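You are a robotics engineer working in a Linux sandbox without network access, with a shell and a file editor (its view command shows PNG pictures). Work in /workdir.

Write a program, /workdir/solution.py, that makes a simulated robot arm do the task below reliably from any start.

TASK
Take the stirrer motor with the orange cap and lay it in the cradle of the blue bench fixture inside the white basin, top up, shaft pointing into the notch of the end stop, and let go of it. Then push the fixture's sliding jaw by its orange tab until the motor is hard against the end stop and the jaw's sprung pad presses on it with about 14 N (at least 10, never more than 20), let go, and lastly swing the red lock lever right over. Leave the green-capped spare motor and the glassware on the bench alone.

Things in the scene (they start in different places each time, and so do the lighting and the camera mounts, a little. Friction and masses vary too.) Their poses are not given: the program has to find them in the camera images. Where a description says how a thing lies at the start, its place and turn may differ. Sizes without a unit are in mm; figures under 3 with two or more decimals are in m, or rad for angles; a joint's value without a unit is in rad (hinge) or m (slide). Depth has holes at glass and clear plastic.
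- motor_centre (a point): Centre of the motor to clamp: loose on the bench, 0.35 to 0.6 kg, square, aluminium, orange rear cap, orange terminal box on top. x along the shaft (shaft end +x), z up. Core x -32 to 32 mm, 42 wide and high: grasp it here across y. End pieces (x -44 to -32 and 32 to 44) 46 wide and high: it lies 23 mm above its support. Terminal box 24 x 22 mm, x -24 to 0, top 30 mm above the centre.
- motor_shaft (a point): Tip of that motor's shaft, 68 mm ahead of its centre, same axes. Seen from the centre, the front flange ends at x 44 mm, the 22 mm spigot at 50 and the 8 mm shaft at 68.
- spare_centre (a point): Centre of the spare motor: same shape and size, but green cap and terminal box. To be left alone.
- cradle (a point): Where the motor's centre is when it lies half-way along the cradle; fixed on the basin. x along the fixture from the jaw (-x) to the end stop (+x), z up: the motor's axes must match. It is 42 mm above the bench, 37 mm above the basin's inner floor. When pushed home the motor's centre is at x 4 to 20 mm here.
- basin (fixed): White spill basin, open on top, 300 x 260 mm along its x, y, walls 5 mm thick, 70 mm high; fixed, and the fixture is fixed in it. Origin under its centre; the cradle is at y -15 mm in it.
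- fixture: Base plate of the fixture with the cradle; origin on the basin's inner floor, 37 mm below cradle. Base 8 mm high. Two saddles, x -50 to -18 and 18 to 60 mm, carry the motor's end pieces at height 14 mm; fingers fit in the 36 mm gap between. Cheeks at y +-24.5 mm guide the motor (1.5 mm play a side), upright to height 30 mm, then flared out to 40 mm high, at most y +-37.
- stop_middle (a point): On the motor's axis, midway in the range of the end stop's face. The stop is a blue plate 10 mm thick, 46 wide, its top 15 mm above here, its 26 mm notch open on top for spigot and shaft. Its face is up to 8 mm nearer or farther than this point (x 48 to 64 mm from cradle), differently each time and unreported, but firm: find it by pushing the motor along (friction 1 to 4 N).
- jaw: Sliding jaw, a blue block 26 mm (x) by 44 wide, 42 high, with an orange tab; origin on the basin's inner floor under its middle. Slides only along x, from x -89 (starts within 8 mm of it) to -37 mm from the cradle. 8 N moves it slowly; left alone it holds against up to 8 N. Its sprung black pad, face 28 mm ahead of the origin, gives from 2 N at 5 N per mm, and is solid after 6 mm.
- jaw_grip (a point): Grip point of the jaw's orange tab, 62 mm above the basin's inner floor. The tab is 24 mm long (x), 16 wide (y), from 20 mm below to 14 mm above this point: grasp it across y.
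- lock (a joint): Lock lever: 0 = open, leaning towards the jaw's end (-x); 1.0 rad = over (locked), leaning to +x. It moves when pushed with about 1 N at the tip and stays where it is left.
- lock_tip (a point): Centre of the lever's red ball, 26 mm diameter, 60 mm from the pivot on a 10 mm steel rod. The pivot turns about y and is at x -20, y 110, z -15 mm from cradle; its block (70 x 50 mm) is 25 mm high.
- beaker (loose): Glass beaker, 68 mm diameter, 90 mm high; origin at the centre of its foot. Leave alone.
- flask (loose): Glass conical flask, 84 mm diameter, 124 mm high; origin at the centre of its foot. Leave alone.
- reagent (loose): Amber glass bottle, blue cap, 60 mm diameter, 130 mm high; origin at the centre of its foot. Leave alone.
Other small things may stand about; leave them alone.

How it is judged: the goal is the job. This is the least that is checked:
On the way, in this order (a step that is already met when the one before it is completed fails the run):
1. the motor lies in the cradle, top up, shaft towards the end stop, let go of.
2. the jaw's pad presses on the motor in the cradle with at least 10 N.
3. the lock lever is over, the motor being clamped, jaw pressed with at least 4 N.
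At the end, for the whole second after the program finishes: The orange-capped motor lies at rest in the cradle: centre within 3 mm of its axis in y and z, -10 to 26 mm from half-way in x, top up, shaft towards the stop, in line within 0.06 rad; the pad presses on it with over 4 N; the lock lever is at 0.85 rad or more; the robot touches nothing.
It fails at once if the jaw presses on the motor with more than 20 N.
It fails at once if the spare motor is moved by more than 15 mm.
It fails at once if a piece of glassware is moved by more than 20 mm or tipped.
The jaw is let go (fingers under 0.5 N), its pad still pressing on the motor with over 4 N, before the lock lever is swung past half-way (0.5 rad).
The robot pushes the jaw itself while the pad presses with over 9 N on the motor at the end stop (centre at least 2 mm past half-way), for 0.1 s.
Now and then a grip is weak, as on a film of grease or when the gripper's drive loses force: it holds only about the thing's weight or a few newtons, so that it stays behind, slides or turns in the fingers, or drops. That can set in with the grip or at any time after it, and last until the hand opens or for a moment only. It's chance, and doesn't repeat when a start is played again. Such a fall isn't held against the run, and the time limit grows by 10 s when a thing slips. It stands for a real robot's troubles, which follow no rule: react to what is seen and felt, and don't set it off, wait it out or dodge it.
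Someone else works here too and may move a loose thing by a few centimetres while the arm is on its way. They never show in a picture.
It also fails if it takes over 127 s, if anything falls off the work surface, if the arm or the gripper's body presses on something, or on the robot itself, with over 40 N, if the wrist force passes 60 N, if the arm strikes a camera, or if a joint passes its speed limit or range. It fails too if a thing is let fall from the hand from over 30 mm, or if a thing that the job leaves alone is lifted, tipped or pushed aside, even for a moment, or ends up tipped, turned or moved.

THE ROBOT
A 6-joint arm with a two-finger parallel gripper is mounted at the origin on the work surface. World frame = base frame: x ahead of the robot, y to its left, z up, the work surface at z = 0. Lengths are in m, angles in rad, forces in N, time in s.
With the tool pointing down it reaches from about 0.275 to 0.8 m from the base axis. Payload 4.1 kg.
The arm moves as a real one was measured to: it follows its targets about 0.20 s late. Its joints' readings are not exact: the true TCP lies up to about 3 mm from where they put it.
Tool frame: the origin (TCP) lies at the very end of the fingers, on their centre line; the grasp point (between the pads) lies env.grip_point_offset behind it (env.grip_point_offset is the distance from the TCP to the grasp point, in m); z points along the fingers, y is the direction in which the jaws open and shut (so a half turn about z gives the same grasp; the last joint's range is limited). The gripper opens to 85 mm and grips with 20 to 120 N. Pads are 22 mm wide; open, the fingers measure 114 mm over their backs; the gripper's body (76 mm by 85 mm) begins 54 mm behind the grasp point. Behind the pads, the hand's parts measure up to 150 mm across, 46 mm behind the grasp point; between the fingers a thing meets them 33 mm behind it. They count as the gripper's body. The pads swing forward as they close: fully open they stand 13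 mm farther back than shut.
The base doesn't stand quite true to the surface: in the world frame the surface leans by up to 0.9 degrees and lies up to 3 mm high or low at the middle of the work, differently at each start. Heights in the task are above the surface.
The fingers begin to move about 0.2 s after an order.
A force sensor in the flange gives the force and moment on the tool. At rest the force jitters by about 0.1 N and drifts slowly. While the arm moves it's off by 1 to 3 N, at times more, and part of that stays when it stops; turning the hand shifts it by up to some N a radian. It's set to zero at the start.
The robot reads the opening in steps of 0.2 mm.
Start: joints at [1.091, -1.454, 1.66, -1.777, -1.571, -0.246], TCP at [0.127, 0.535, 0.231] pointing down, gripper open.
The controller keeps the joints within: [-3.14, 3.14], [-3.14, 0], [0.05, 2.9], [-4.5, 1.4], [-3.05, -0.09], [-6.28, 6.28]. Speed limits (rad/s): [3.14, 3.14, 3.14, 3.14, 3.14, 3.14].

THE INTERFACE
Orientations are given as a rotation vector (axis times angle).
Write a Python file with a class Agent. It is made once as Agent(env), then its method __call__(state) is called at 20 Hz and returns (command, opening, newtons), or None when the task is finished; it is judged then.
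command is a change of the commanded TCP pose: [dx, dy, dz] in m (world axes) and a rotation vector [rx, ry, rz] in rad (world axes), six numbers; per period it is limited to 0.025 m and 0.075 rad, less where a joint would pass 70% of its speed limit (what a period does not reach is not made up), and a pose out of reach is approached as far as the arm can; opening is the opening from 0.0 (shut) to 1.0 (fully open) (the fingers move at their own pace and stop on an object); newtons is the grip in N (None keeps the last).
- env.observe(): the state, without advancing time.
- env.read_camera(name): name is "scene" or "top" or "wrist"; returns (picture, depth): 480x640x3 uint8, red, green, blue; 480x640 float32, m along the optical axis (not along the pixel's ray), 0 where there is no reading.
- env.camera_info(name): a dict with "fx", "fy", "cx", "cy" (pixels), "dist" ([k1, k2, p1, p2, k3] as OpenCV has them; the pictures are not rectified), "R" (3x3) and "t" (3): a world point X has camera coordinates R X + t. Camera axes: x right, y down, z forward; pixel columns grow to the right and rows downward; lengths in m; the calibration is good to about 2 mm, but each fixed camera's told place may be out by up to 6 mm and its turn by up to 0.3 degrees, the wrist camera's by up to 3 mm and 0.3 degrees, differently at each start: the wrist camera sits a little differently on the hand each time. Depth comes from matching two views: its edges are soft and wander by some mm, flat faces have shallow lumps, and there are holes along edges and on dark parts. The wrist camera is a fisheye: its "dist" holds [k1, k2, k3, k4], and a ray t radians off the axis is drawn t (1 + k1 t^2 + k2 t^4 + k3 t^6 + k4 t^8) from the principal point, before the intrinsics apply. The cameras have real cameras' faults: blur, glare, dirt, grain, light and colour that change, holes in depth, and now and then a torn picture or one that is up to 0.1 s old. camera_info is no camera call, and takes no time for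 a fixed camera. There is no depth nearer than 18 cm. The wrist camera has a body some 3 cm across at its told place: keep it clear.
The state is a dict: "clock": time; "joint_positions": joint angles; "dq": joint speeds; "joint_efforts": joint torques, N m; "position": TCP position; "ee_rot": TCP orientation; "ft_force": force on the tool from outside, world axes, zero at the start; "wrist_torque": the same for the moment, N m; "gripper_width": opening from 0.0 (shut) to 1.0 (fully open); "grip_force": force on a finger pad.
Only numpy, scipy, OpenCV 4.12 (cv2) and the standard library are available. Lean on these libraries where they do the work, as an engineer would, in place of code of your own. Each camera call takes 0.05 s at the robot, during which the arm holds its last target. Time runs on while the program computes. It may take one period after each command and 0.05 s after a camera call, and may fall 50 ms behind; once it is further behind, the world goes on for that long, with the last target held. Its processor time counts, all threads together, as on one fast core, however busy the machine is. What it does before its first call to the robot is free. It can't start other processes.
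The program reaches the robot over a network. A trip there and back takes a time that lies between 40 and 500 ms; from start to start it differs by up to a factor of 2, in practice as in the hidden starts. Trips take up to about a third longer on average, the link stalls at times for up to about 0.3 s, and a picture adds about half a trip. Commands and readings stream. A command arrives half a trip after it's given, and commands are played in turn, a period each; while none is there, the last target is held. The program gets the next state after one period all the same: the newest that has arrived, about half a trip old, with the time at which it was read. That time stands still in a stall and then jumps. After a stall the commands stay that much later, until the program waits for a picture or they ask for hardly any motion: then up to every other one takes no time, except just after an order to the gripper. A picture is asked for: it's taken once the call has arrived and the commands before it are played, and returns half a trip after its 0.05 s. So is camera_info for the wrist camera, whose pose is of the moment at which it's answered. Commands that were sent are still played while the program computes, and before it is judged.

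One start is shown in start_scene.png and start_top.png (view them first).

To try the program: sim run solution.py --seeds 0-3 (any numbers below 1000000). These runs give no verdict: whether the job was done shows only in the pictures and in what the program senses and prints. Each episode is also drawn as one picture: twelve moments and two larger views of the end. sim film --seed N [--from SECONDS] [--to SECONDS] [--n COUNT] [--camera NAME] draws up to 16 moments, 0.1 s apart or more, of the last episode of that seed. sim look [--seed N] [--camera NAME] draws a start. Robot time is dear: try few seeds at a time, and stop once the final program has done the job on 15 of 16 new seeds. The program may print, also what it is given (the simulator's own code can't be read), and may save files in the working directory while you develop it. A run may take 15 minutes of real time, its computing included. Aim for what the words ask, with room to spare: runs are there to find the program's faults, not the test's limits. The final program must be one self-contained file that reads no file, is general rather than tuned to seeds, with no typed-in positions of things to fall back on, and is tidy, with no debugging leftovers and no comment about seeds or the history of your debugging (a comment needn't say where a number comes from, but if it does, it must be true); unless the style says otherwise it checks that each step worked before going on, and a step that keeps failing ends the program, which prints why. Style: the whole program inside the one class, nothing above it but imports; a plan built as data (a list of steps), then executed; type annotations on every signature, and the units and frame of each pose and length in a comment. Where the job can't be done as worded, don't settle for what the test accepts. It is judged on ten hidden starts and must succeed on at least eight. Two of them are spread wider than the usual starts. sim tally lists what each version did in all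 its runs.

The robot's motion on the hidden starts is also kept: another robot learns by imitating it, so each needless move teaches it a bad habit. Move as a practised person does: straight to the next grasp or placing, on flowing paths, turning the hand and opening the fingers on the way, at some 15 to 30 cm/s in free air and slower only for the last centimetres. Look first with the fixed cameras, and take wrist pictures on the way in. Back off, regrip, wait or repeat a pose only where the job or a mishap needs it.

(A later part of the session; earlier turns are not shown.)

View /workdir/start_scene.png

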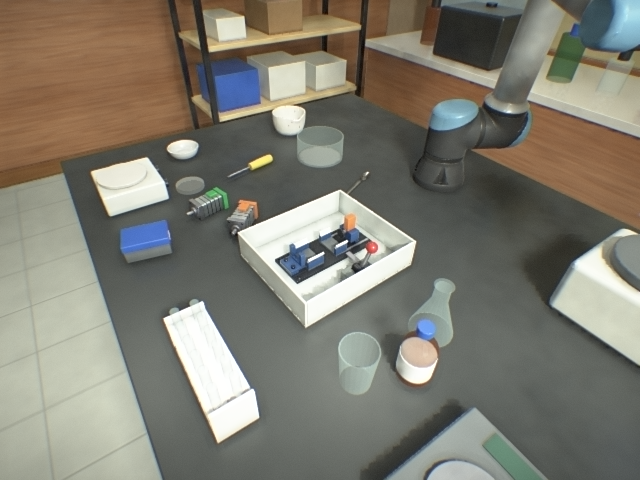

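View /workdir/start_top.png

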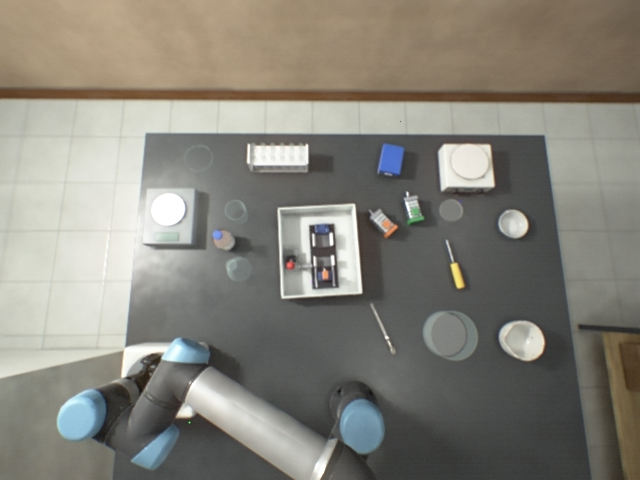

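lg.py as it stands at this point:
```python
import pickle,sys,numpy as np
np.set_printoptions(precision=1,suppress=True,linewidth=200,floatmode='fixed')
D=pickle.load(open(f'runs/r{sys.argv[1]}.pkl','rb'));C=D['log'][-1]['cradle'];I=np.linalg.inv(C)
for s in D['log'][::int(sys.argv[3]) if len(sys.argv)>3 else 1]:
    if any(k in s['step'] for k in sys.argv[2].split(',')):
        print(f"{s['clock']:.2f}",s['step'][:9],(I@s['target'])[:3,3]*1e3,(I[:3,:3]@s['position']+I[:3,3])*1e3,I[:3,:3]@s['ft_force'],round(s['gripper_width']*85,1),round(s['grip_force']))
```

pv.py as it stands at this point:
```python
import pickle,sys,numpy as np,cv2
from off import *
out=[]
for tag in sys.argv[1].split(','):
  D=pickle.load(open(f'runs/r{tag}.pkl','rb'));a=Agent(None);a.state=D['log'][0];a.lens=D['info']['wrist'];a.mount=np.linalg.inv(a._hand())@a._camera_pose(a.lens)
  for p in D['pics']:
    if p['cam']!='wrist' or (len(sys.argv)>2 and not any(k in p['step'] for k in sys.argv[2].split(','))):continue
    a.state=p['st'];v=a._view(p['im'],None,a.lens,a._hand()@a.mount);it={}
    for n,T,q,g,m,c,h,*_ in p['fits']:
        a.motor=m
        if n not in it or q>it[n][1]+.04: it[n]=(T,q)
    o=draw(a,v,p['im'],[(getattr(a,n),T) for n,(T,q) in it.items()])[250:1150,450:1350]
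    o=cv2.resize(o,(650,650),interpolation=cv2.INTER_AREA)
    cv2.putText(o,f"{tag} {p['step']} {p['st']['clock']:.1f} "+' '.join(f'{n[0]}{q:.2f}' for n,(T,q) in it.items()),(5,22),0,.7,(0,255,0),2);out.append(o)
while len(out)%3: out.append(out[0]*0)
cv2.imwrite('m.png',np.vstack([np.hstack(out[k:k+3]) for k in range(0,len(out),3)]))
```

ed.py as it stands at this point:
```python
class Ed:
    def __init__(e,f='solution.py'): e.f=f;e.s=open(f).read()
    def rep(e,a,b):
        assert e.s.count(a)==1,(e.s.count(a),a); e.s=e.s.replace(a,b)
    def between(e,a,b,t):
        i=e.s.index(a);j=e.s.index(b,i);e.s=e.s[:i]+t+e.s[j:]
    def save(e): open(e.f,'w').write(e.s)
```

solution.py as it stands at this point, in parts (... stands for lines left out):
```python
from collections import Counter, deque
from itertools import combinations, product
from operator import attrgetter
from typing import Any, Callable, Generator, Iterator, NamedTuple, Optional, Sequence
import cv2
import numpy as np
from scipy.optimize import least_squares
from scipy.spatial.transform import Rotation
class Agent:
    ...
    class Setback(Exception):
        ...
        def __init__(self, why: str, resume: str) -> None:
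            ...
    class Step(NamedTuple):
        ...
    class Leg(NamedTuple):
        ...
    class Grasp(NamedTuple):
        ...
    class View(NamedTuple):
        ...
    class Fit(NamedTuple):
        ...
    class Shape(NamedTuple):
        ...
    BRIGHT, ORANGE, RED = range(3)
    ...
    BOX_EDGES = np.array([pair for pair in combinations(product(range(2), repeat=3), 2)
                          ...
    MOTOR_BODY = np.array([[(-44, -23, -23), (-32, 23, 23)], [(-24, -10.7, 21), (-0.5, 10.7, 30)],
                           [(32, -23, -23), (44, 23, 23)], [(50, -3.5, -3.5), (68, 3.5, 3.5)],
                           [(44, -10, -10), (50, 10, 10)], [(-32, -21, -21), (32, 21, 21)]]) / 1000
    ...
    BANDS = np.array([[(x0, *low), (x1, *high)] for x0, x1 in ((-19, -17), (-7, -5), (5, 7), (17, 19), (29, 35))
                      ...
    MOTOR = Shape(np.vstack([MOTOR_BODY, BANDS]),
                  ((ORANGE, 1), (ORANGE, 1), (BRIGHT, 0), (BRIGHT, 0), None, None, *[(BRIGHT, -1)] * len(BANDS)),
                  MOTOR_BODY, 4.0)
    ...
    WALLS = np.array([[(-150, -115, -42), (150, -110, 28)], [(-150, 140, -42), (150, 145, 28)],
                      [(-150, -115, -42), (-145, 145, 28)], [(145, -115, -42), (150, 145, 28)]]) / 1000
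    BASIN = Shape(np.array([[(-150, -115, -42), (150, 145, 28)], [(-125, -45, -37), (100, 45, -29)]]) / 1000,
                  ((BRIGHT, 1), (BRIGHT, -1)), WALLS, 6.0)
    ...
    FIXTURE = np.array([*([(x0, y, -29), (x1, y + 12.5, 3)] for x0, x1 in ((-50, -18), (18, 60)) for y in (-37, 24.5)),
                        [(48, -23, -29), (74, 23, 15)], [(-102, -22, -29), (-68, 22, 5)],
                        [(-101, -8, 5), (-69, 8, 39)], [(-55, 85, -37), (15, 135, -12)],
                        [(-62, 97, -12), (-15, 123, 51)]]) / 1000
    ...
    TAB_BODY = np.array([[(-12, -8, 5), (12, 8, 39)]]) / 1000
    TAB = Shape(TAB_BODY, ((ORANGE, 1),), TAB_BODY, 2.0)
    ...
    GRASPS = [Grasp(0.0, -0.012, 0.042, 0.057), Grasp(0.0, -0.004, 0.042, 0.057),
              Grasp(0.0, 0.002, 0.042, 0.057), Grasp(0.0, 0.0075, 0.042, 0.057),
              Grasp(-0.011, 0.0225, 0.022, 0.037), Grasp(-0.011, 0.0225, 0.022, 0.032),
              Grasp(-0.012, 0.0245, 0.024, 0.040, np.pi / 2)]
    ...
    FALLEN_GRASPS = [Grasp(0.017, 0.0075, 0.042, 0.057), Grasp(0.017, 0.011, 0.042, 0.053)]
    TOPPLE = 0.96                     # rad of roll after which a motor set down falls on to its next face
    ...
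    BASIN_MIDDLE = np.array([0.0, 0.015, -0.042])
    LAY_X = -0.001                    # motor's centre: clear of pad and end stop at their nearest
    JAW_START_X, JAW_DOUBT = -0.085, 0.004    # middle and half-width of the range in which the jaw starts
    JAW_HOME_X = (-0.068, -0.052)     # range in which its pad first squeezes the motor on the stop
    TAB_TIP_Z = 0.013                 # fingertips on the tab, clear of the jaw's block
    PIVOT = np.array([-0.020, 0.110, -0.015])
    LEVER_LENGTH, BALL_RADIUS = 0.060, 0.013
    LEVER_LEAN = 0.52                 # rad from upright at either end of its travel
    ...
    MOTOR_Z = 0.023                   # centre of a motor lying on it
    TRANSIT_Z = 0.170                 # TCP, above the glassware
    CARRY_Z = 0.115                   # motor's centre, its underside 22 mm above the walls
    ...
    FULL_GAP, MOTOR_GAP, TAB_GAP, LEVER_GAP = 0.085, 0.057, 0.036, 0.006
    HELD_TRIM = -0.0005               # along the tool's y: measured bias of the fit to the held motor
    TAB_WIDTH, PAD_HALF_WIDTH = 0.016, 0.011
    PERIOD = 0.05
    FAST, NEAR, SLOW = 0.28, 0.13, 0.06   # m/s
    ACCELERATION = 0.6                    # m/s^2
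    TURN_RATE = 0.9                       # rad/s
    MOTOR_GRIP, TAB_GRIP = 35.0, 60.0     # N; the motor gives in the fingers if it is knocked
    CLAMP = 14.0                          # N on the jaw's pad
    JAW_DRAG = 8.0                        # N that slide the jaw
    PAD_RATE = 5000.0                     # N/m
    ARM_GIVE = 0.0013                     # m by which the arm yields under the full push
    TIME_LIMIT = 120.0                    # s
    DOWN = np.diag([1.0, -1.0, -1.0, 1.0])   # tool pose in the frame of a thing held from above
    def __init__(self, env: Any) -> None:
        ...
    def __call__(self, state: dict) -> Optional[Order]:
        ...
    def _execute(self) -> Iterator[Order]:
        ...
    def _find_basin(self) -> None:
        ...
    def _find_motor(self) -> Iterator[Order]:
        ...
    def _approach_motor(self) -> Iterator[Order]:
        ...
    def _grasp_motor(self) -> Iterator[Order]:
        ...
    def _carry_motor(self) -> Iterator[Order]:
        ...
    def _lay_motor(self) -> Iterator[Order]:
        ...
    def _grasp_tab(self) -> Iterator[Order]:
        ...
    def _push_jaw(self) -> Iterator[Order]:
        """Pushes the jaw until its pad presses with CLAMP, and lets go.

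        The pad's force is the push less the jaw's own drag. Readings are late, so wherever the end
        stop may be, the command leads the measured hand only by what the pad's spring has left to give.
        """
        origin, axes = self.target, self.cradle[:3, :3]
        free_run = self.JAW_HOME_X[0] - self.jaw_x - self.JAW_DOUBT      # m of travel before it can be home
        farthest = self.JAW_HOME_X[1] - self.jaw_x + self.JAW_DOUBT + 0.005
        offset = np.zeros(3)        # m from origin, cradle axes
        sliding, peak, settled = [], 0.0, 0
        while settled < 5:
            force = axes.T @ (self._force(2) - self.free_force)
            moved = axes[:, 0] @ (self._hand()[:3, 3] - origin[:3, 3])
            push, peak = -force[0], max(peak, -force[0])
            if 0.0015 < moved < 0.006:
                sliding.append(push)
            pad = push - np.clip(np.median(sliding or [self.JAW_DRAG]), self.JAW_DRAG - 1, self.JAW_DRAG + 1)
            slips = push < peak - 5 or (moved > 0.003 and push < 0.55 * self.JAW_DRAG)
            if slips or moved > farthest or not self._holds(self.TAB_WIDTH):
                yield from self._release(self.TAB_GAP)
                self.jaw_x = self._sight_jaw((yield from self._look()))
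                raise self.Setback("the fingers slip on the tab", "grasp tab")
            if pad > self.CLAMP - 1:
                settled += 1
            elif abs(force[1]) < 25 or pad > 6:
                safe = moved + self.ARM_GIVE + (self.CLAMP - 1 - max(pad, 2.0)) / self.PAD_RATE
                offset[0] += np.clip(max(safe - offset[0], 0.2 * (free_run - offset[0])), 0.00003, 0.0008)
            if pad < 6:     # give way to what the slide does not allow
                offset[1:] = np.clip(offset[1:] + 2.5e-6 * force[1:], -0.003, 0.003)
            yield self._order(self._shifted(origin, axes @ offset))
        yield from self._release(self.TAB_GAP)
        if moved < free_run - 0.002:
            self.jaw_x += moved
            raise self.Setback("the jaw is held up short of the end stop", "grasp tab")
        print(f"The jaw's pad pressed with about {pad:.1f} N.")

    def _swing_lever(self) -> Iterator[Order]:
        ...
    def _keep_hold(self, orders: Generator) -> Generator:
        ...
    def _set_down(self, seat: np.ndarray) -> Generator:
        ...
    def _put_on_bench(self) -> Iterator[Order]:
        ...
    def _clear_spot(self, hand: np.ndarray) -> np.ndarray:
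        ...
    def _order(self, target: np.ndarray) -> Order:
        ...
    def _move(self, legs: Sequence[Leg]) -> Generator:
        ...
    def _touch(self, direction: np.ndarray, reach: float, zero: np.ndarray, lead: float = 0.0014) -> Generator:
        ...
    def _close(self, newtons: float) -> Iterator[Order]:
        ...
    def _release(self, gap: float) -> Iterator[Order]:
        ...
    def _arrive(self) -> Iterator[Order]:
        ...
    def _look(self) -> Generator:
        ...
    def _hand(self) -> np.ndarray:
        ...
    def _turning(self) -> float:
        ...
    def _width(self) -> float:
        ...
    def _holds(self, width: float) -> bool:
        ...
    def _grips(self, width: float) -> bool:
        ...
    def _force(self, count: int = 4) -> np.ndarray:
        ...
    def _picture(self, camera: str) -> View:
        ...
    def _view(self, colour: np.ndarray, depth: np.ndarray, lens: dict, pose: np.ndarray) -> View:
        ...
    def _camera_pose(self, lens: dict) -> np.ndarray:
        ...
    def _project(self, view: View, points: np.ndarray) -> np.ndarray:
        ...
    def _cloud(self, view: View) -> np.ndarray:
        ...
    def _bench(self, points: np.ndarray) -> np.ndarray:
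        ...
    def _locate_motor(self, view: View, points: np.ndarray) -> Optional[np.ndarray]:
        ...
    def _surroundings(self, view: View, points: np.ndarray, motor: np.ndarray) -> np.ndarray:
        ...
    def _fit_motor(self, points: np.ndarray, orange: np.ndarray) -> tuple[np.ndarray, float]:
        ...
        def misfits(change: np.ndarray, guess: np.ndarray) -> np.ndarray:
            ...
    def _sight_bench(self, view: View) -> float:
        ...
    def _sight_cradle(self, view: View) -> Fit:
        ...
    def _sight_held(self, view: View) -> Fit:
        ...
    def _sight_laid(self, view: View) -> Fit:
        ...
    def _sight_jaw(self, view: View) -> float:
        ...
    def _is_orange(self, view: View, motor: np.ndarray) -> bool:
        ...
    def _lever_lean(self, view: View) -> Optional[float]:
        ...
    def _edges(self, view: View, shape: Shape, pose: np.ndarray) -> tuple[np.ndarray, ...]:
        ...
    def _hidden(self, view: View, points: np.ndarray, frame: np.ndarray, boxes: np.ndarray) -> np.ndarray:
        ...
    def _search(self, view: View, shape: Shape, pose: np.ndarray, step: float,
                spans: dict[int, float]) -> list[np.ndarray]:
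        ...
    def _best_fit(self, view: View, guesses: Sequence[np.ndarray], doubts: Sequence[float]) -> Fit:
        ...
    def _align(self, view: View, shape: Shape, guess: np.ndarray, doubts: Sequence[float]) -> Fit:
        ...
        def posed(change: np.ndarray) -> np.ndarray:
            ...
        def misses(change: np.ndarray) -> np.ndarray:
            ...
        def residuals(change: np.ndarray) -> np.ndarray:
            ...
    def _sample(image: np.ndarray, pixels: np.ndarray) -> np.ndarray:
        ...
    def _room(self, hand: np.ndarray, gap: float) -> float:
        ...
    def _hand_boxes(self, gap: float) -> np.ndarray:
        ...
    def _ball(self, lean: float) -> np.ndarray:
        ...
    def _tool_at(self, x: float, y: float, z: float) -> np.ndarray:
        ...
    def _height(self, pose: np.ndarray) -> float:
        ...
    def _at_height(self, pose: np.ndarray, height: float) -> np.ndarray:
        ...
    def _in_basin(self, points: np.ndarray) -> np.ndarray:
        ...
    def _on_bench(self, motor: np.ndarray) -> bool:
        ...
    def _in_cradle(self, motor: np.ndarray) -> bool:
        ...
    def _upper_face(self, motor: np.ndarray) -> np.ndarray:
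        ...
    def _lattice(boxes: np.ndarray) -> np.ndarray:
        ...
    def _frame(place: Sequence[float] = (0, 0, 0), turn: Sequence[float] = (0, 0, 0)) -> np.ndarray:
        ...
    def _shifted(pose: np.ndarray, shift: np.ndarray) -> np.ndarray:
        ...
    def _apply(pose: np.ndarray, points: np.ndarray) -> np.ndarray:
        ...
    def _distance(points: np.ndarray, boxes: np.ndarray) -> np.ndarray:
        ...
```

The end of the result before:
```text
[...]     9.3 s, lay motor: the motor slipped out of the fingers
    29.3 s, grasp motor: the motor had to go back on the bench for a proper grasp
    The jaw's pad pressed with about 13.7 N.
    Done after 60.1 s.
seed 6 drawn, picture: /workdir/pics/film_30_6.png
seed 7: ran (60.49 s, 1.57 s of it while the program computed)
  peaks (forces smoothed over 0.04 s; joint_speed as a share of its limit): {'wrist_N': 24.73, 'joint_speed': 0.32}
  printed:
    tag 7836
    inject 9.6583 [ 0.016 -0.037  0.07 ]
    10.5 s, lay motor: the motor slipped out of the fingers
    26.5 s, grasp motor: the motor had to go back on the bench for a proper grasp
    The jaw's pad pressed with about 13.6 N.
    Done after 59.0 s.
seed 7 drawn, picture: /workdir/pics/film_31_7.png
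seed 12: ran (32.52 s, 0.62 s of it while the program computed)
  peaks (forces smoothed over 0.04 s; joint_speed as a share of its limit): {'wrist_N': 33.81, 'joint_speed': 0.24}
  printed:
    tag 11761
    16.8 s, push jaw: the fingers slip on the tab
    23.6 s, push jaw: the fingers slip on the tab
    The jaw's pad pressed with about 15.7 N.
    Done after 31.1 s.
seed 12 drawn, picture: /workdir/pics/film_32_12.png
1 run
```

```bash
cd /workdir; python3 sm.py 12792,7836 | cut -c1-230; python3 lg.py 11761 push,tab 2 | awk '$1>22'; sim film --seed 7 --from 16 --to 30 --n 12 --camera scene; python3 pv.py 12792 approach
```

```text
== 12792 grasp (0.0, -0.012, 0.042, 0.057, 0.0) held [  0.0   0.0 -11.1] end 20.875
  0.8 find basi B 0.81/49 [-2.1 -1.1 -0.5 -0.0  0.0 -0.7]
  5.9 approach  M 0.76/87 [  46.3 -259.3  -17.3   -0.0   -0.0  -19.4]
  12.9 find moto 
  17.2 approach  M 0.72/77 [ 21.8 -74.6 -11.4 -84.8  -1.0  -1.9] | M 0.73/77 [ 21.7 -75.5 -11.4 -89.1  -1.3  -1.3] | M 0.68/76 [ 24.3 -76.7  -6.1 -86.1  -4.2  -4.9] | M 0.74/78 [ 21.7 -75.0 -11.7 -87.0  -1.1  -1.6] | B 0.72/63 [-0
  18.6 approach  M 0.67/74 [ 24.0 -75.9  -7.2 -87.5  -4.0  -4.5] | M 0.73/75 [ 21.7 -75.2 -12.0 -89.9  -1.3  -1.4] | M 0.72/75 [ 21.7 -74.9 -12.1 -87.9  -1.3  -1.5] | M 0.71/72 [ 21.7 -74.8 -12.0 -86.1  -1.0  -1.7] | B 0.76/67 [ 0
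  20.0 approach  M 0.73/75 [ 21.5 -74.7 -12.2 -86.7  -1.3  -1.6] | M 0.75/80 [ 21.4 -75.0 -12.2 -88.7  -1.3  -1.4] | M 0.74/78 [ 21.4 -75.2 -12.2 -89.9  -1.3  -1.2] | M 0.68/76 [ 23.7 -75.9  -7.5 -87.6  -3.9  -4.4] | B 0.76/68 [-0
  21.4 approach  M 0.68/74 [ 23.6 -76.0  -7.5 -88.4  -3.9  -4.3] | M 0.74/77 [ 21.3 -74.8 -12.3 -87.2  -1.1  -1.4] | M 0.75/81 [ 21.3 -75.1 -12.3 -88.9  -1.2  -1.2] | M 0.75/80 [ 21.3 -75.3 -12.2 -90.5  -1.1  -0.9] | B 0.76/69 [-0
== 7836 grasp (0.0, -0.012, 0.042, 0.057, 0.0) held [ -0.1  -1.4 -11.1] end 58.475
  0.7 find basi B 0.82/50 [-0.1 -3.7  0.2 -0.0 -0.1 -0.4]
  6.2 approach  M 0.71/77 [ 153.1 -352.3  -18.5   -0.1   -0.1   44.4]
  13.9 find moto 
  17.7 approach  M 0.68/74 [ 10.0  -1.0   2.2 -90.9  -2.6  -0.8] | M 0.66/70 [  9.9  -0.1   1.6 -86.1  -2.0  -1.3] | M 0.67/74 [ 10.1  -0.6   2.2 -89.5  -2.7  -0.9] | M 0.72/74 [  8.0  -0.4  -1.6 -89.9  -0.1   1.6] | B 0.88/109 [ 
  31.1 find moto 
  36.5 approach  M 0.72/78 [ 152.0 -367.0  -18.4   -0.0   -0.0    2.8]
  41.7 lay motor M 0.49/57 [-1.3  0.8 73.1 -0.0  0.0 -0.0] | M 0.49/56 [-1.4  0.9 73.1 -0.0  0.3 -0.0] | M 0.48/54 [-1.5  1.0 73.6 -0.0  1.0 -0.0] | M 0.50/57 [-1.0  0.6 73.5 -0.0 -0.2 -0.0] | M 0.52/56 [-7.3  2.1 71.0 -0.0 10.0 -
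  46.7 grasp tab M 0.78/123 [-0.4  1.6  0.5  0.1  0.2  0.2]
  59.0 swing lev 
  touch at [-1.0  0.0  0.5] peak [-3.6 -0.9 13.9]
  push 7.0s travel 23.1 slide 9.2 late 9.8 first [-0.2  0.1 -0.4] max [-22.8  -2.1  10.5]
  final lean 0.53 motor [12.5 -1.7 -2.6  0.1  0.2  0.3] 0.62 squeeze 0.0 mm 0.82
22.01 push jaw [-59.9  -0.7  13.9] [-62.9  -0.6  13.3] [-13.3   1.5   4.1] 14.9 62
22.12 push jaw [-59.8  -0.7  13.9] [-62.6  -0.6  13.3] [-15.0   1.5   5.2] 14.9 62
22.20 push jaw [-59.8  -0.7  13.9] [-62.3  -0.6  13.3] [-16.4   1.1   6.5] 14.9 62
22.30 push jaw [-59.7  -0.7  13.9] [-61.9  -0.6  13.3] [-18.0   0.8   7.6] 14.9 62
22.42 push jaw [-59.6  -0.7  13.9] [-61.7  -0.6  13.3] [-19.3   0.8   7.9] 14.9 62
22.48 push jaw [-59.6  -0.7  13.9] [-61.6  -0.6  13.3] [-19.5   0.7   8.0] 14.9 62
22.62 push jaw [-59.6  -0.7  13.9] [-60.0  -0.6  13.9] [ 0.2  2.6 -0.1] 17.5 0
22.72 push jaw [-59.6  -0.7  13.9] [-59.8  -0.7  13.9] [ 0.1  2.5 -0.2] 17.5 0
22.81 push jaw [-59.6  -0.7  13.9] [-59.8  -0.7  13.9] [ 0.0  2.5 -0.2] 17.5 0
22.86 push jaw [-59.6  -0.7  13.9] [-59.7  -0.7  13.9] [ 0.1  2.6 -0.2] 17.5 0
22.99 push jaw [-59.6  -0.7  13.9] [-59.7  -0.7  13.9] [-0.0  2.5 -0.2] 17.5 0
23.64 grasp tab [-60.1  -0.7  13.7] [-59.5  -0.7  13.9] [ 0.2  2.5 -0.2] 36.0 0
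23.74 grasp tab [-61.5  -0.6  13.3] [-59.6  -0.7  13.9] [ 0.0  2.3 -0.2] 36.0 0
23.82 grasp tab [-62.6  -0.5  13.0] [-59.6  -0.7  13.9] [-0.1  2.4 -0.2] 36.0 0
23.92 grasp tab [-62.7  -0.5  13.0] [-59.6  -0.7  13.9] [ 0.1  2.6 -0.2] 36.0 0
24.03 grasp tab [-62.7  -0.5  13.0] [-59.6  -0.7  13.9] [ 0.1  2.4 -0.4] 36.0 0
24.12 push jaw [-61.9  -0.5  13.0] [-59.9  -0.6  13.8] [0.1 2.5 0.0] 36.0 0
24.78 push jaw [-60.3  -0.5  13.0] [-62.6  -0.5  13.2] [-0.6  2.4  3.7] 14.9 61
24.88 push jaw [-59.1  -0.5  13.0] [-62.6  -0.5  13.2] [-0.5  2.2  3.8] 14.9 61
25.02 push jaw [-59.0  -0.5  13.1] [-62.6  -0.5  13.2] [-0.3  2.2  3.7] 14.9 61
25.10 push jaw [-59.0  -0.5  13.1] [-62.6  -0.5  13.2] [-2.6  1.9  5.3] 14.9 61
25.22 push jaw [-58.9  -0.6  13.1] [-62.3  -0.6  13.1] [-16.2  -1.0  16.6] 14.9 63
25.32 push jaw [-58.9  -0.6  13.1] [-61.6  -0.6  13.1] [-19.8  -2.1  18.5] 14.9 63
25.43 push jaw [-58.8  -0.6  13.1] [-60.9  -0.6  13.1] [-22.9  -2.4  20.0] 14.9 64
25.52 push jaw [-58.8  -0.6  13.1] [-60.6  -0.6  13.1] [-24.4  -2.6  21.1] 14.9 64
25.62 push jaw [-58.8  -0.6  13.1] [-60.4  -0.6  13.1] [-24.9  -2.5  21.0] 14.9 64
25.68 push jaw [-58.8  -0.6  13.1] [-60.4  -0.6  13.1] [-25.2  -2.4  21.2] 14.9 64
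25.78 push jaw [-58.8  -0.6  13.1] [-60.3  -0.6  13.1] [-25.5  -2.5  21.1] 14.9 64
25.88 push jaw [-58.8  -0.6  13.1] [-60.3  -0.6  13.1] [-25.6  -2.4  21.2] 14.9 64
picture: /workdir/pics/part_0_7.png
```

View /workdir/pics/part_0_7.png

```bash
cd /workdir; python3 - <<'E'
from ed import Ed
e=Ed()
e.rep("        sliding, peak, settled = [], 0.0, 0\n","""        # N that the pad may already bear unfelt: its preload, or what the jaw has held since an earlier push.
        unfelt = self.JAW_DRAG if self.failures["push jaw"] else 2.0
        sliding, peak, settled = [], 0.0, 0
""")
e.rep("max(pad, 2.0)","max(pad, unfelt)")
e.save()
E
cat solution.py; awk 'length>120' solution.py; python3 -m pyflakes solution.py
```

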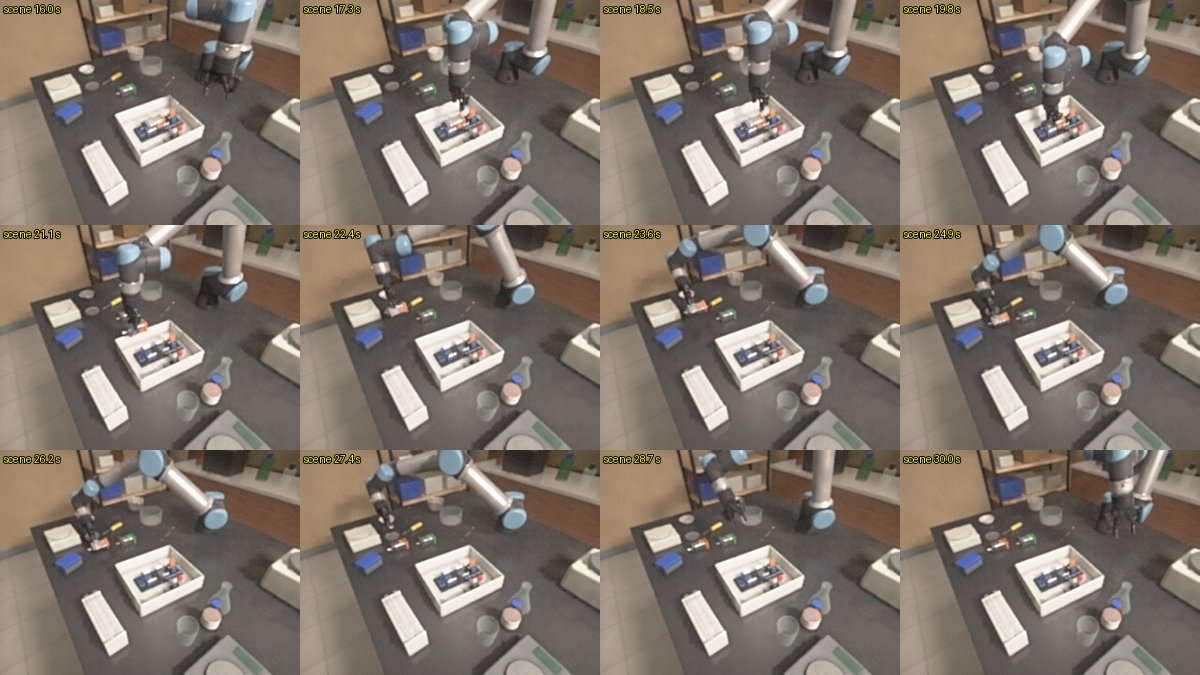

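```text
from collections import Counter, deque
from itertools import combinations, product
from operator import attrgetter
from typing import Any, Callable, Generator, Iterator, NamedTuple, Optional, Sequence

import cv2
import numpy as np
from scipy.optimize import least_squares
from scipy.spatial.transform import Rotation


class Agent:
    """Lays the orange-capped motor in the fixture, clamps it and throws the lock lever.

    Units are m, rad, N and s, except in the tables of boxes, which are written in mm.
    A pose is a 4x4 matrix, in the world frame unless its comment says otherwise. Frames:
      cradle: origin at the cradle point, x towards the end stop, z up
      motor:  origin at its centre, x along the shaft, z through the terminal box
      tool:   origin at the TCP, z along the fingers, y along the jaws, x towards the camera
    """

    Order = tuple[np.ndarray, float, Optional[float]]

    class Setback(Exception):
        """A step did not work; `resume` names the step with which to go on."""

        def __init__(self, why: str, resume: str) -> None:
            super().__init__(why)
            self.resume = resume

    class Step(NamedTuple):
        name: str
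        action: Callable[[], Optional[Iterator]]
        tries: int

    class Leg(NamedTuple):
        goal: np.ndarray              # TCP pose, world
        speed: float                  # m/s
        gap: Optional[float] = None   # m between the pads, set once the leg before is over

    class Grasp(NamedTuple):
        x: float                      # m along the motor from its centre: middle of the pads
        tip_z: float                  # m from its centre towards its upper face: fingertips
        width: float                  # m of motor between the pads
        gap: float                    # m between the pads on the way down
        turn: float = 0.0             # rad by which the hand is turned from closing across the motor

    class View(NamedTuple):
        planes: np.ndarray            # brightness, orangeness, redness per pixel
        depth: np.ndarray             # m along the optical axis
        matrix: np.ndarray            # intrinsics, pixels
        dist: np.ndarray
        pose: np.ndarray              # camera pose, world
        hand: np.ndarray              # TCP pose when the picture was taken, world

    class Fit(NamedTuple):
        pose: np.ndarray              # world
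        quality: float                # share of the expected edges that were found
        evidence: float               # edge samples found beyond what chance gives

    class Shape(NamedTuple):
        boxes: np.ndarray             # (n, 2, 3) low and high corners, m, own frame
        looks: tuple                  # per box: picture plane, and +1 lighter / -1 darker than
        #                               its surroundings, 0 either, None not to be fitted
        solids: np.ndarray            # the boxes, same frame, that can hide its edges
        spacing: float                # pixels between the samples on an edge

    BRIGHT, ORANGE, RED = range(3)
    # The twelve edges of a box, as pairs of corners (0 low, 1 high, per axis).
    BOX_EDGES = np.array([pair for pair in combinations(product(range(2), repeat=3), 2)
                          if np.abs(np.subtract(*pair)).sum() == 1])

    # Motor frame: cap, terminal box (a little less, for its rounded edges), flange, shaft, spigot, core.
    MOTOR_BODY = np.array([[(-44, -23, -23), (-32, 23, 23)], [(-24, -10.7, 21), (-0.5, 10.7, 30)],
                           [(32, -23, -23), (44, 23, 23)], [(50, -3.5, -3.5), (68, 3.5, 3.5)],
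                           [(44, -10, -10), (50, 10, 10)], [(-32, -21, -21), (32, 21, 21)]]) / 1000
    # Motor frame: the dark bands on the four faces of the core.
    BANDS = np.array([[(x0, *low), (x1, *high)] for x0, x1 in ((-19, -17), (-7, -5), (5, 7), (17, 19), (29, 35))
                      for low, high in (((-18, 21), (18, 21)), ((-18, -21), (18, -21)),
                                        ((21, -18), (21, 18)), ((-21, -18), (-21, 18)))]) / 1000
    MOTOR = Shape(np.vstack([MOTOR_BODY, BANDS]),
                  ((ORANGE, 1), (ORANGE, 1), (BRIGHT, 0), (BRIGHT, 0), None, None, *[(BRIGHT, -1)] * len(BANDS)),
                  MOTOR_BODY, 4.0)
    # Cradle frame: the four walls; the basin's hull and the fixture's base plate.
    WALLS = np.array([[(-150, -115, -42), (150, -110, 28)], [(-150, 140, -42), (150, 145, 28)],
                      [(-150, -115, -42), (-145, 145, 28)], [(145, -115, -42), (150, 145, 28)]]) / 1000
    BASIN = Shape(np.array([[(-150, -115, -42), (150, 145, 28)], [(-125, -45, -37), (100, 45, -29)]]) / 1000,
                  ((BRIGHT, 1), (BRIGHT, -1)), WALLS, 6.0)
    # Cradle frame: what stands up in the basin: cheeks, end stop, open jaw, tab, lever's block, lever.
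    FIXTURE = np.array([*([(x0, y, -29), (x1, y + 12.5, 3)] for x0, x1 in ((-50, -18), (18, 60)) for y in (-37, 24.5)),
                        [(48, -23, -29), (74, 23, 15)], [(-102, -22, -29), (-68, 22, 5)],
                        [(-101, -8, 5), (-69, 8, 39)], [(-55, 85, -37), (15, 135, -12)],
                        [(-62, 97, -12), (-15, 123, 51)]]) / 1000
    # Jaw frame (the cradle frame moved along x to the jaw's middle): the tab.
    TAB_BODY = np.array([[(-12, -8, 5), (12, 8, 39)]]) / 1000
    TAB = Shape(TAB_BODY, ((ORANGE, 1),), TAB_BODY, 2.0)

    # In order of preference: deep on the core, shallow on it, and, hard by a wall, on the terminal box.
    GRASPS = [Grasp(0.0, -0.012, 0.042, 0.057), Grasp(0.0, -0.004, 0.042, 0.057),
              Grasp(0.0, 0.002, 0.042, 0.057), Grasp(0.0, 0.0075, 0.042, 0.057),
              Grasp(-0.011, 0.0225, 0.022, 0.037), Grasp(-0.011, 0.0225, 0.022, 0.032),
              Grasp(-0.012, 0.0245, 0.024, 0.040, np.pi / 2)]
    # For a motor that has fallen over: shallow on the core, ahead of the terminal box.
    FALLEN_GRASPS = [Grasp(0.017, 0.0075, 0.042, 0.057), Grasp(0.017, 0.011, 0.042, 0.053)]
    TOPPLE = 0.96                     # rad of roll after which a motor set down falls on to its next face

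    # Cradle frame, m.
    BASIN_MIDDLE = np.array([0.0, 0.015, -0.042])
    LAY_X = -0.001                    # motor's centre: clear of pad and end stop at their nearest
    JAW_START_X, JAW_DOUBT = -0.085, 0.004    # middle and half-width of the range in which the jaw starts
    JAW_HOME_X = (-0.068, -0.052)     # range in which its pad first squeezes the motor on the stop
    TAB_TIP_Z = 0.013                 # fingertips on the tab, clear of the jaw's block
    PIVOT = np.array([-0.020, 0.110, -0.015])
    LEVER_LENGTH, BALL_RADIUS = 0.060, 0.013
    LEVER_LEAN = 0.52                 # rad from upright at either end of its travel

    # Heights above the bench, m.
    MOTOR_Z = 0.023                   # centre of a motor lying on it
    TRANSIT_Z = 0.170                 # TCP, above the glassware
    CARRY_Z = 0.115                   # motor's centre, its underside 22 mm above the walls

    # Gaps between the pads and sizes, m.
    FULL_GAP, MOTOR_GAP, TAB_GAP, LEVER_GAP = 0.085, 0.057, 0.036, 0.006
    HELD_TRIM = -0.0005               # along the tool's y: measured bias of the fit to the held motor
    TAB_WIDTH, PAD_HALF_WIDTH = 0.016, 0.011

    PERIOD = 0.05
    FAST, NEAR, SLOW = 0.28, 0.13, 0.06   # m/s
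    ACCELERATION = 0.6                    # m/s^2
    TURN_RATE = 0.9                       # rad/s
    MOTOR_GRIP, TAB_GRIP = 35.0, 60.0     # N; the motor gives in the fingers if it is knocked
    CLAMP = 14.0                          # N on the jaw's pad
    JAW_DRAG = 8.0                        # N that slide the jaw
    PAD_RATE = 5000.0                     # N/m
    ARM_GIVE = 0.0013                     # m by which the arm yields under the full push
    TIME_LIMIT = 120.0                    # s

    DOWN = np.diag([1.0, -1.0, -1.0, 1.0])   # tool pose in the frame of a thing held from above

    def __init__(self, env: Any) -> None:
        self.env = env
        self.plan = [
            self.Step("find basin", self._find_basin, 4),
            self.Step("find motor", self._find_motor, 6),
            self.Step("approach motor", self._approach_motor, 6),
            self.Step("grasp motor", self._grasp_motor, 4),
            self.Step("carry motor", self._carry_motor, 4),
            self.Step("lay motor", self._lay_motor, 5),
            self.Step("grasp tab", self._grasp_tab, 4),
            self.Step("push jaw", self._push_jaw, 4),
            self.Step("swing lever", self._swing_lever, 3),
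        ]
        self.failures: Counter = Counter()
        self.state: dict = {}
        self.forces: deque = deque(maxlen=4)    # latest readings, N, world axes
        self.free_force = np.zeros(3)           # N, world axes: the reading just before gripping the tab
        self.target = self.home = np.eye(4)     # commanded TCP pose, and the one at the start
        self.gap = self.FULL_GAP                # commanded gap, m
        self.grip = self.MOTOR_GRIP             # commanded grip, N
        self.lens: dict = {}                    # the wrist camera's calibration
        self.mount = np.eye(4)                  # its pose, tool frame
        self.sight_y = 0.0                      # m, tool frame: where it sees the middle of the jaws
        self.camera = "top"                     # the fixed camera in use
        self.overview: Optional[Agent.View] = None    # its picture with the basin empty
        self.overview_cradle = np.eye(4)        # cradle pose as that camera has it
        self.clutter = np.empty((0, 3))         # m, cradle frame: surfaces seen round the motor
        self.structure = self._lattice(np.vstack([self.WALLS, self.FIXTURE]))   # m, cradle frame
        self.cradle = np.eye(4)
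        self.motor = np.eye(4)
        self.start_spot: Optional[np.ndarray] = None  # motor pose on the bench when first approached
        self.grasp = self.GRASPS[0]
        self.held = np.eye(4)                   # motor pose, tool frame
        self.jaw_x = self.JAW_START_X           # m, cradle frame
        self.orders = self._execute()

    def __call__(self, state: dict) -> Optional[Order]:
        if not self.state:
            self.state = state
            self.target = self.home = self._hand()
        self.state = state
        self.forces.append(np.array(state["ft_force"]))
        return next(self.orders, None)

    def _execute(self) -> Iterator[Order]:
        """Runs the plan; after a setback it goes on with the step that the setback names."""
        names = [step.name for step in self.plan]
        index = 0
        while index < len(self.plan):
            step = self.plan[index]
            if self.state["clock"] > self.TIME_LIMIT:
                print(f"Giving up before '{step.name}': out of time.")
                return
            try:
                yield from step.action() or ()
                index += 1
            except self.Setback as setback:
                self.failures[step.name] += 1
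                print(f"{self.state['clock']:.1f} s, {step.name}: {setback}")
                if self.failures[step.name] >= step.tries:
                    print(f"Giving up: '{step.name}' failed {step.tries} times.")
                    return
                index = names.index(setback.resume)
        print(f"Done after {self.state['clock']:.1f} s.")

    # ------------------------------------------------------------------ steps

    def _find_basin(self) -> None:
        """Finds the bench and the basin's rim in a fixed camera's depth: the top one, else the other."""
        self.lens = self.env.camera_info("wrist")
        self.mount = np.linalg.inv(self._hand()) @ self._camera_pose(self.lens)
        self.camera = ("top", "scene")[sum(self.failures.values()) % 2]
        view = self._picture(self.camera)
        cloud = self._cloud(view)
        cloud = cloud[(view.depth > 0) & (np.linalg.norm(cloud[..., :2], axis=2) < 0.9)]
        bench = self._bench(cloud)
        points = self._apply(np.linalg.inv(bench), cloud)       # bench frame
        rim = points[(points[:, 2] > 0.05) & (points[:, 2] < 0.08)]
        cell, reach = 0.008, 0.9
        raster = np.histogram2d(rim[:, 0], rim[:, 1], int(2 * reach / cell), [(-reach, reach)] * 2)[0]
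        raster = (raster > 0).astype(np.float32)
        axis = np.arange(-27, 28) * cell
        grid = np.stack(np.meshgrid(axis, axis, [0.0], indexing="ij"), axis=-1).reshape(-1, 3)
        matches = []
        for yaw in np.arange(0.0, np.pi, 0.06):
            off = self._distance(self._apply(self._frame(self.BASIN_MIDDLE * (1, 1, 0), (0, 0, -yaw)), grid),
                                 self.WALLS)
            kernel = np.exp(-(off / cell) ** 2) - 0.4 * np.exp(-(off / (2.5 * cell)) ** 2)
            score = cv2.filter2D(raster, -1, kernel.reshape(len(axis), -1).astype(np.float32))
            _, peak, _, (column, row) = cv2.minMaxLoc(score)
            matches.append((peak, (np.array([row, column]) + 0.5) * cell - reach, yaw))
        _, middle, yaw = matches[np.argmax([match[0] for match in matches])]
        # The tab and the lever's ball, the tallest things inside, are at the jaw's end.
        local = self._apply(np.linalg.inv(self._frame((*middle, 0), (0, 0, yaw))), points)
        tall = local[(np.abs(local[:, 0]) < 0.125) & (np.abs(local[:, 1]) < 0.11) & (local[:, 2] > 0.062)]
        if len(tall) < 10:
            raise self.Setback("no basin with a fixture in the picture", "find basin")
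        yaw += np.pi * (np.median(tall[:, 0]) > 0)
        guess = bench @ self._frame((*middle, 0), (0, 0, yaw)) @ self._frame(-self.BASIN_MIDDLE)
        fit = self._align(view, self.BASIN, guess, (0.01, 0.01, 1e-4, 1e-4, 1e-4, 0.05))
        if fit.quality < 0.3:
            raise self.Setback("the basin's outline does not match the picture", "find basin")
        self.overview, self.overview_cradle, self.cradle = view, fit.pose, fit.pose

    def _find_motor(self) -> Iterator[Order]:
        """Finds the motor in the first picture or, after a setback, in a new one with the arm aside."""
        view, begun = self.overview, self.target is not self.home
        if begun:
            clear = self._at_height(self.target, max(self.TRANSIT_Z, self._height(self.target)))
            yield from self._move([self.Leg(clear, self.FAST), self.Leg(self.home, self.FAST, self.MOTOR_GAP)])
            view = self._picture(self.camera)
        points = self._apply(np.linalg.inv(self.overview_cradle), self._cloud(view))    # cradle frame
        motor = self._locate_motor(view, points)
        if motor is None or abs(motor[2, 0]) > 0.75:
            raise self.Setback("no orange-capped motor is seen lying anywhere", "find motor" if begun else "find basin")
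        self.motor = self.cradle @ motor
        self.clutter = self._surroundings(view, points, motor)

    def _approach_motor(self) -> Iterator[Order]:
        """Goes to just above the motor and sees with the wrist camera where it now lies."""
< truncated lines 260-727 >
...."""
        expected = view.hand @ self.held
        guess = self._search(view, self.MOTOR, expected, 0.001, {0: 0.001, 1: 0.005, 2: 0.001})[0]
        firm = self._align(view, self.MOTOR, guess, (0.001, 0.005, 0.0006, 0.003, 0.005, 0.003))
        if firm.quality > 0.5:
            return firm
        guesses = self._search(view, self.MOTOR, firm.pose @ self._frame((0, 0, -0.012)), 0.003,
                               {0: 0.006, 1: 0.003, 2: 0.015, 4: 0.7})
        slipped = self._best_fit(view, guesses[:4], (0.005, 0.005, 0.006, 0.003, 0.08, 0.003))
        return slipped if slipped.quality > 0.4 and slipped.evidence > 1.25 * firm.evidence + 8 else firm

    def _sight_laid(self, view: View) -> Fit:
        """The motor where it should be lying in the cradle."""
        guess = self._search(view, self.MOTOR, self.cradle, 0.002, {0: 0.024, 1: 0.004, 2: 0.004})[0]
        return self._align(view, self.MOTOR, guess, (0.005, 0.003, 0.003, 0.02, 0.03, 0.03))

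    def _sight_jaw(self, view: View) -> float:
        """The jaw's place along the cradle (m); that of the hand if the tab is not seen."""
        hand_x = self._apply(np.linalg.inv(self.cradle), view.hand[:3, 3])[0]
        guess = self._search(view, self.TAB, self.cradle @ self._frame((hand_x, 0, 0)), 0.002, {0: 0.02})[0]
        fit = self._align(view, self.TAB, guess, (0.005, 0.002, 0.0005, 0.001, 0.001, 0.001))
        return float((np.linalg.inv(self.cradle) @ fit.pose)[0, 3] if fit.quality > 0.3 else hand_x)

    def _is_orange(self, view: View, motor: np.ndarray) -> bool:
        """Whether the motor seen at this world pose has an orange cap, not the spare's green one."""
        points = np.array([[(x, y, 0.022) for y in (-0.016, 0.0, 0.016)] for x in (-0.038, -0.012, 0.012)])
        tints = self._sample(cv2.blur(view.planes[self.ORANGE], (5, 5)),
                             self._project(view, self._apply(self._upper_face(motor), points)))
        return tints[:2].max() > np.median(tints[2]) + 0.06

    def _lever_lean(self, view: View) -> Optional[float]:
        """The lever's lean from upright (rad, positive towards the end stop), None if it is not seen."""
        leans = np.linspace(-0.9, 0.9, 181)
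        pixels = self._project(view, self._apply(self.cradle, np.array([self._ball(lean) for lean in leans])))
        redness = self._sample(cv2.GaussianBlur(view.planes[self.RED], (0, 0), 2.0), pixels[None])[0]
        return float(leans[redness > 0.5 * redness.max()].mean()) if redness.max() > 0.1 else None

    def _edges(self, view: View, shape: Shape, pose: np.ndarray) -> tuple[np.ndarray, ...]:
        """Samples of the edges seen of `shape` at `pose`.

        Returns their places (own frame), their normals in the picture (pointing into their box),
        their picture planes and their signs of contrast.
        """
        eye = self._apply(np.linalg.inv(pose), view.pose[:3, 3])
        fitted = [look is not None for look in shape.looks]
        boxes, looks = shape.boxes[fitted], np.array([look for look in shape.looks if look])
        ends = boxes[:, self.BOX_EDGES, np.arange(3)]                 # box, edge, end, axis
        sizes = boxes[:, 1] - boxes[:, 0]
        has_area = np.roll(sizes, 1, axis=1) * np.roll(sizes, 2, axis=1) > 0
        grazing = 0.08 * np.linalg.norm(eye - boxes.mean(axis=1), axis=1)[:, None, None]
        facing = (np.stack([boxes[:, 0] - eye, eye - boxes[:, 1]], axis=1) > grazing) & has_area[:, None]
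        facing = facing[:, self.BOX_EDGES[:, 0], np.arange(3)]        # box, edge, axis
        faces = np.sum(facing & (self.BOX_EDGES[:, 0] == self.BOX_EDGES[:, 1]), axis=2)
        box, edge = np.nonzero((faces == 1) | ((faces == 2) & (looks[:, 1:] == 0)))
        first, last = ends[box, edge].transpose(1, 0, 2)
        angles = np.arctan2(np.linalg.norm(np.cross(first - eye, last - eye), axis=1),
                            np.sum((first - eye) * (last - eye), axis=1))
        counts = (angles * view.matrix[0, 0] / shape.spacing).astype(int)
        table = np.repeat(np.hstack([first, last - first, boxes.mean(axis=1)[box], looks[box]]), counts, axis=0)
        table[:, :3] += table[:, 3:6] * np.concatenate([(np.arange(n) + 0.5) / max(n, 1) for n in counts])[:, None]
        blockers = [(pose, shape.solids), (view.hand, self._hand_boxes(self._width()))]
        if shape is self.BASIN:
            blockers.append((self.motor, self.MOTOR_BODY + [[-0.003], [0.003]]))
        for frame, boxes in blockers:
            table = table[~self._hidden(view, self._apply(pose, table[:, :3]), frame, boxes)]
        places, tangents, middles = table[:, :3], table[:, 3:6], table[:, 6:9]
        pixels, along, inward = self._project(view, self._apply(pose, np.stack(
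            [places, places + 0.01 * tangents, places + 0.01 * (middles - places)])))
        normals = (along - pixels)[:, ::-1] * (1, -1)
        normals /= np.linalg.norm(normals, axis=1, keepdims=True) + 1e-12
        normals *= np.sign(np.sum(normals * (inward - pixels), axis=1))[:, None]
        return places, normals, table[:, 9].astype(int), table[:, 10]

    def _hidden(self, view: View, points: np.ndarray, frame: np.ndarray, boxes: np.ndarray) -> np.ndarray:
        """Which world points the camera cannot see for `boxes` (m, in `frame`)."""
        inverse = np.linalg.inv(frame)
        eye = self._apply(inverse, view.pose[:3, 3])
        rays = self._apply(inverse, points) - eye + 1e-12
        crossings = (boxes + [[0.0002], [-0.0002]] - eye) / rays[:, None, None]
        enter, leave = crossings.min(axis=2).max(axis=2), crossings.max(axis=2).min(axis=2)
        return np.any((enter < leave) & (enter < 1) & (leave > 0), axis=1)

    def _search(self, view: View, shape: Shape, pose: np.ndarray, step: float,
                spans: dict[int, float]) -> list[np.ndarray]:
        """Poses on a grid round `pose` at which the shape's edges match the picture, best first.

        `spans` gives the grid's half-width per axis of the shape's frame: 0 to 2 are shifts (m),
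        3 to 5 turns (rad). `step` (m) is how far an edge moves from one grid point to the next.
        """
        steps = [step] * 3 + [step / 0.045] * 3
        axes = [np.arange(-round(spans.get(k, 0) / steps[k]), round(spans.get(k, 0) / steps[k]) + 1) * steps[k]
                for k in range(6)]
        shifts = np.array(list(product(*axes[:3]))) @ pose[:3, :3].T
        blur = max(1.0, 0.5 * step * view.matrix[0, 0] / np.linalg.norm(pose[:3, 3] - view.pose[:3, 3]))
        slopes = []
        for plane in view.planes[:2]:
            smooth = cv2.GaussianBlur(plane, (0, 0), blur)
            slopes += [cv2.Sobel(smooth, -1, 1, 0, scale=blur / 8), cv2.Sobel(smooth, -1, 0, 1, scale=blur / 8)]
        slopes = cv2.merge(slopes)
        poses, merits = [pose], [-np.inf]
        for turn in product(*axes[3:]):
            turned = pose @ self._frame(turn=turn)
            places, normals, planes, signs = (part[::2] for part in self._edges(view, shape, turned))
            if len(places) < 10:
                continue
            found = self._sample(slopes, self._project(view, self._apply(turned, places) + shifts[:, None]))
            found = np.where((planes == self.BRIGHT)[:, None], found[..., :2], found[..., 2:])
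            across = np.sum(found * normals, axis=2)
            across = np.where(signs == 0, np.abs(across), across * signs)
            scores = (across / (np.linalg.norm(found, axis=2) + 0.04)).sum(axis=1) / np.sqrt(len(places))
            poses.append(self._shifted(turned, shifts[scores.argmax()]))
            merits.append(scores.max())
        return [poses[k] for k in np.argsort(merits)[::-1]]

    def _best_fit(self, view: View, guesses: Sequence[np.ndarray], doubts: Sequence[float]) -> Fit:
        """The best-founded fit of the motor from several first guesses."""
        return max((self._align(view, self.MOTOR, guess, doubts) for guess in guesses), key=attrgetter("evidence"))

    def _align(self, view: View, shape: Shape, guess: np.ndarray, doubts: Sequence[float]) -> Fit:
        """Fits the shape's edges to the picture.

        `doubts` is how far `guess` may be out: three shifts (m) and three turns (rad), own frame.
        """
        smooth = [cv2.GaussianBlur(plane, (0, 0), 0.9) for plane in view.planes[:2]]

        def posed(change: np.ndarray) -> np.ndarray:
            return guess @ self._frame(*np.split(change * doubts, 2))

        def misses(change: np.ndarray) -> np.ndarray:
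            return np.sum((self._project(view, self._apply(posed(change), places)) - found) * normals, axis=1)

        def residuals(change: np.ndarray) -> np.ndarray:
            miss = misses(change)
            return np.concatenate([0.5 * weights * miss / np.sqrt(1 + np.abs(miss) / (0.2 * reach)), change])

        change = np.zeros(6)
        for reach in (6.0, 4.0, 2.5, 2.0):      # pixels
            places, normals, planes, signs = self._edges(view, shape, posed(change))
            if len(places) < 15:
                return self.Fit(guess, 0.0, 0.0)
            pixels = self._project(view, self._apply(posed(change), places))
            offsets = np.linspace(-reach, reach, 41)
            line = pixels[:, None] + normals[:, None] * offsets[:, None]
            half = 0.75 * normals[:, None]
            rises = [self._sample(plane, line + half) - self._sample(plane, line - half) for plane in smooth]
            rise = np.where((planes == self.BRIGHT)[:, None], *rises)
            rise = np.where(signs[:, None] == 0, np.abs(rise), rise * signs[:, None])
            peak = rise.argmax(axis=1)
            found = line[np.arange(len(line)), peak]
            weights = np.clip(rise.max(axis=1) / 0.08, 0, 1) * (peak > 0) * (peak < len(offsets) - 1)
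            change = least_squares(residuals, change, max_nfev=6).x
        hits = weights * np.exp(-misses(change) ** 2)
        return self.Fit(posed(change), hits.mean(), np.sum(hits - 0.2))

    @staticmethod
    def _sample(image: np.ndarray, pixels: np.ndarray) -> np.ndarray:
        return cv2.remap(image, pixels.astype(np.float32), None, cv2.INTER_LINEAR)

    # --------------------------------------------------------------- geometry

    def _room(self, hand: np.ndarray, gap: float) -> float:
        """Clearance (m) of the hand at a world pose, its pads `gap` (m) apart, from all but the motor."""
        points = self._apply(np.linalg.inv(hand) @ self.cradle, np.vstack([self.structure, self.clutter]))
        points = points[np.all(np.abs(points - (0, 0, -0.18)) < (0.075, 0.085, 0.19), axis=1)]
        body = np.array([[(-38, -43, -170), (38, 43, -72)], [(-65, -65, -360), (65, 65, -170)]]) / 1000   # and wrist
        return float(self._distance(points, np.vstack([self._hand_boxes(gap), body])).min(initial=0.01))

    def _hand_boxes(self, gap: float) -> np.ndarray:
        """Boxes round pads, links, knuckles and palm, with the pads `gap` (m) apart; m, tool frame."""
        pad = 500 * gap     # mm from the middle
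        right = np.array([[(-11, pad, -46), (11, pad + 14.5, 0)],
                          [(-20, pad - 2, -110), (20, pad + 14.5, -41)],
                          [(-14, pad, -110), (14, pad + 33, -46)],
                          [(-20, 0, -130), (20, 70, -75)]]) / 1000
        left = np.sort(right * (1, -1, 1), axis=1)
        return np.vstack([right, left])

    def _ball(self, lean: float) -> np.ndarray:
        """Centre of the lever's ball at `lean` (rad from upright); m, cradle frame."""
        return self.PIVOT + self.LEVER_LENGTH * np.array([np.sin(lean), 0.0, np.cos(lean)])

    def _tool_at(self, x: float, y: float, z: float) -> np.ndarray:
        """World pose of the TCP pointing down at a point given in the cradle frame (m)."""
        return self.cradle @ self._frame((x, y, z)) @ self.DOWN @ self._frame((0, -self.sight_y, 0))

    def _height(self, pose: np.ndarray) -> float:
        """Height (m) of a world pose above the bench."""
        return self._apply(np.linalg.inv(self.cradle), pose[:3, 3])[2] - self.BASIN_MIDDLE[2]

    def _at_height(self, pose: np.ndarray, height: float) -> np.ndarray:
        """`pose` raised or lowered to `height` (m) above the bench."""
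        return self._shifted(pose, (height - self._height(pose)) * self.cradle[:3, 2])

    def _in_basin(self, points: np.ndarray) -> np.ndarray:
        """Which points (m, cradle frame) are over the basin or the blurred edge of its walls."""
        return np.all(np.abs(points - self.BASIN_MIDDLE)[..., :2] < (0.158, 0.138), axis=-1)

    def _on_bench(self, motor: np.ndarray) -> bool:
        """Whether a motor at this world pose lies top up on the bench, outside the basin."""
        local = np.linalg.inv(self.cradle) @ motor
        return not self._in_basin(local[:3, 3]) and local[2, 2] > 0.99 and self._height(motor) < 0.035

    def _in_cradle(self, motor: np.ndarray) -> bool:
        """Whether a motor at this world pose lies in the cradle, top up, shaft towards the end stop."""
        local = np.linalg.inv(self.cradle) @ motor
        return np.all(np.abs(local[:3, 3]) < (0.026, 0.004, 0.004)) and min(local[0, 0], local[2, 2]) > np.cos(0.08)

    def _upper_face(self, motor: np.ndarray) -> np.ndarray:
        """The motor's world pose, rolled by quarter turns until z leaves through its uppermost face."""
        quarters = np.round(np.arctan2(-motor[2, 1], motor[2, 2]) / (np.pi / 2))
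        return motor @ self._frame(turn=(quarters * np.pi / 2, 0, 0))

    @staticmethod
    def _lattice(boxes: np.ndarray) -> np.ndarray:
        """Points that fill the boxes, at most 5 mm apart; m, the boxes' frame."""
        grids = [np.meshgrid(*(np.linspace(low, high, int(np.ceil((high - low) / 0.005)) + 1) for low, high in box.T))
                 for box in boxes]
        return np.vstack([np.stack(grid, axis=-1).reshape(-1, 3) for grid in grids])

    @staticmethod
    def _frame(place: Sequence[float] = (0, 0, 0), turn: Sequence[float] = (0, 0, 0)) -> np.ndarray:
        """Pose from a position (m) and a rotation vector (rad)."""
        pose = np.eye(4)
        pose[:3, :3], pose[:3, 3] = cv2.Rodrigues(np.array(turn, float))[0], place
        return pose

    @staticmethod
    def _shifted(pose: np.ndarray, shift: np.ndarray) -> np.ndarray:
        """`pose` moved by `shift` (m, world axes)."""
        pose = pose.copy()
        pose[:3, 3] += shift
        return pose

    @staticmethod
    def _apply(pose: np.ndarray, points: np.ndarray) -> np.ndarray:
        return points @ pose[:3, :3].T + pose[:3, 3]

    @staticmethod
    def _distance(points: np.ndarray, boxes: np.ndarray) -> np.ndarray:
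        """Distance (m, negative inside) from each point to the nearest box of the same frame."""
        beyond = np.maximum(boxes[:, 0] - points[:, None], points[:, None] - boxes[:, 1])
        return (np.linalg.norm(np.maximum(beyond, 0), axis=2) + np.minimum(beyond.max(axis=2), 0)).min(axis=1)
```

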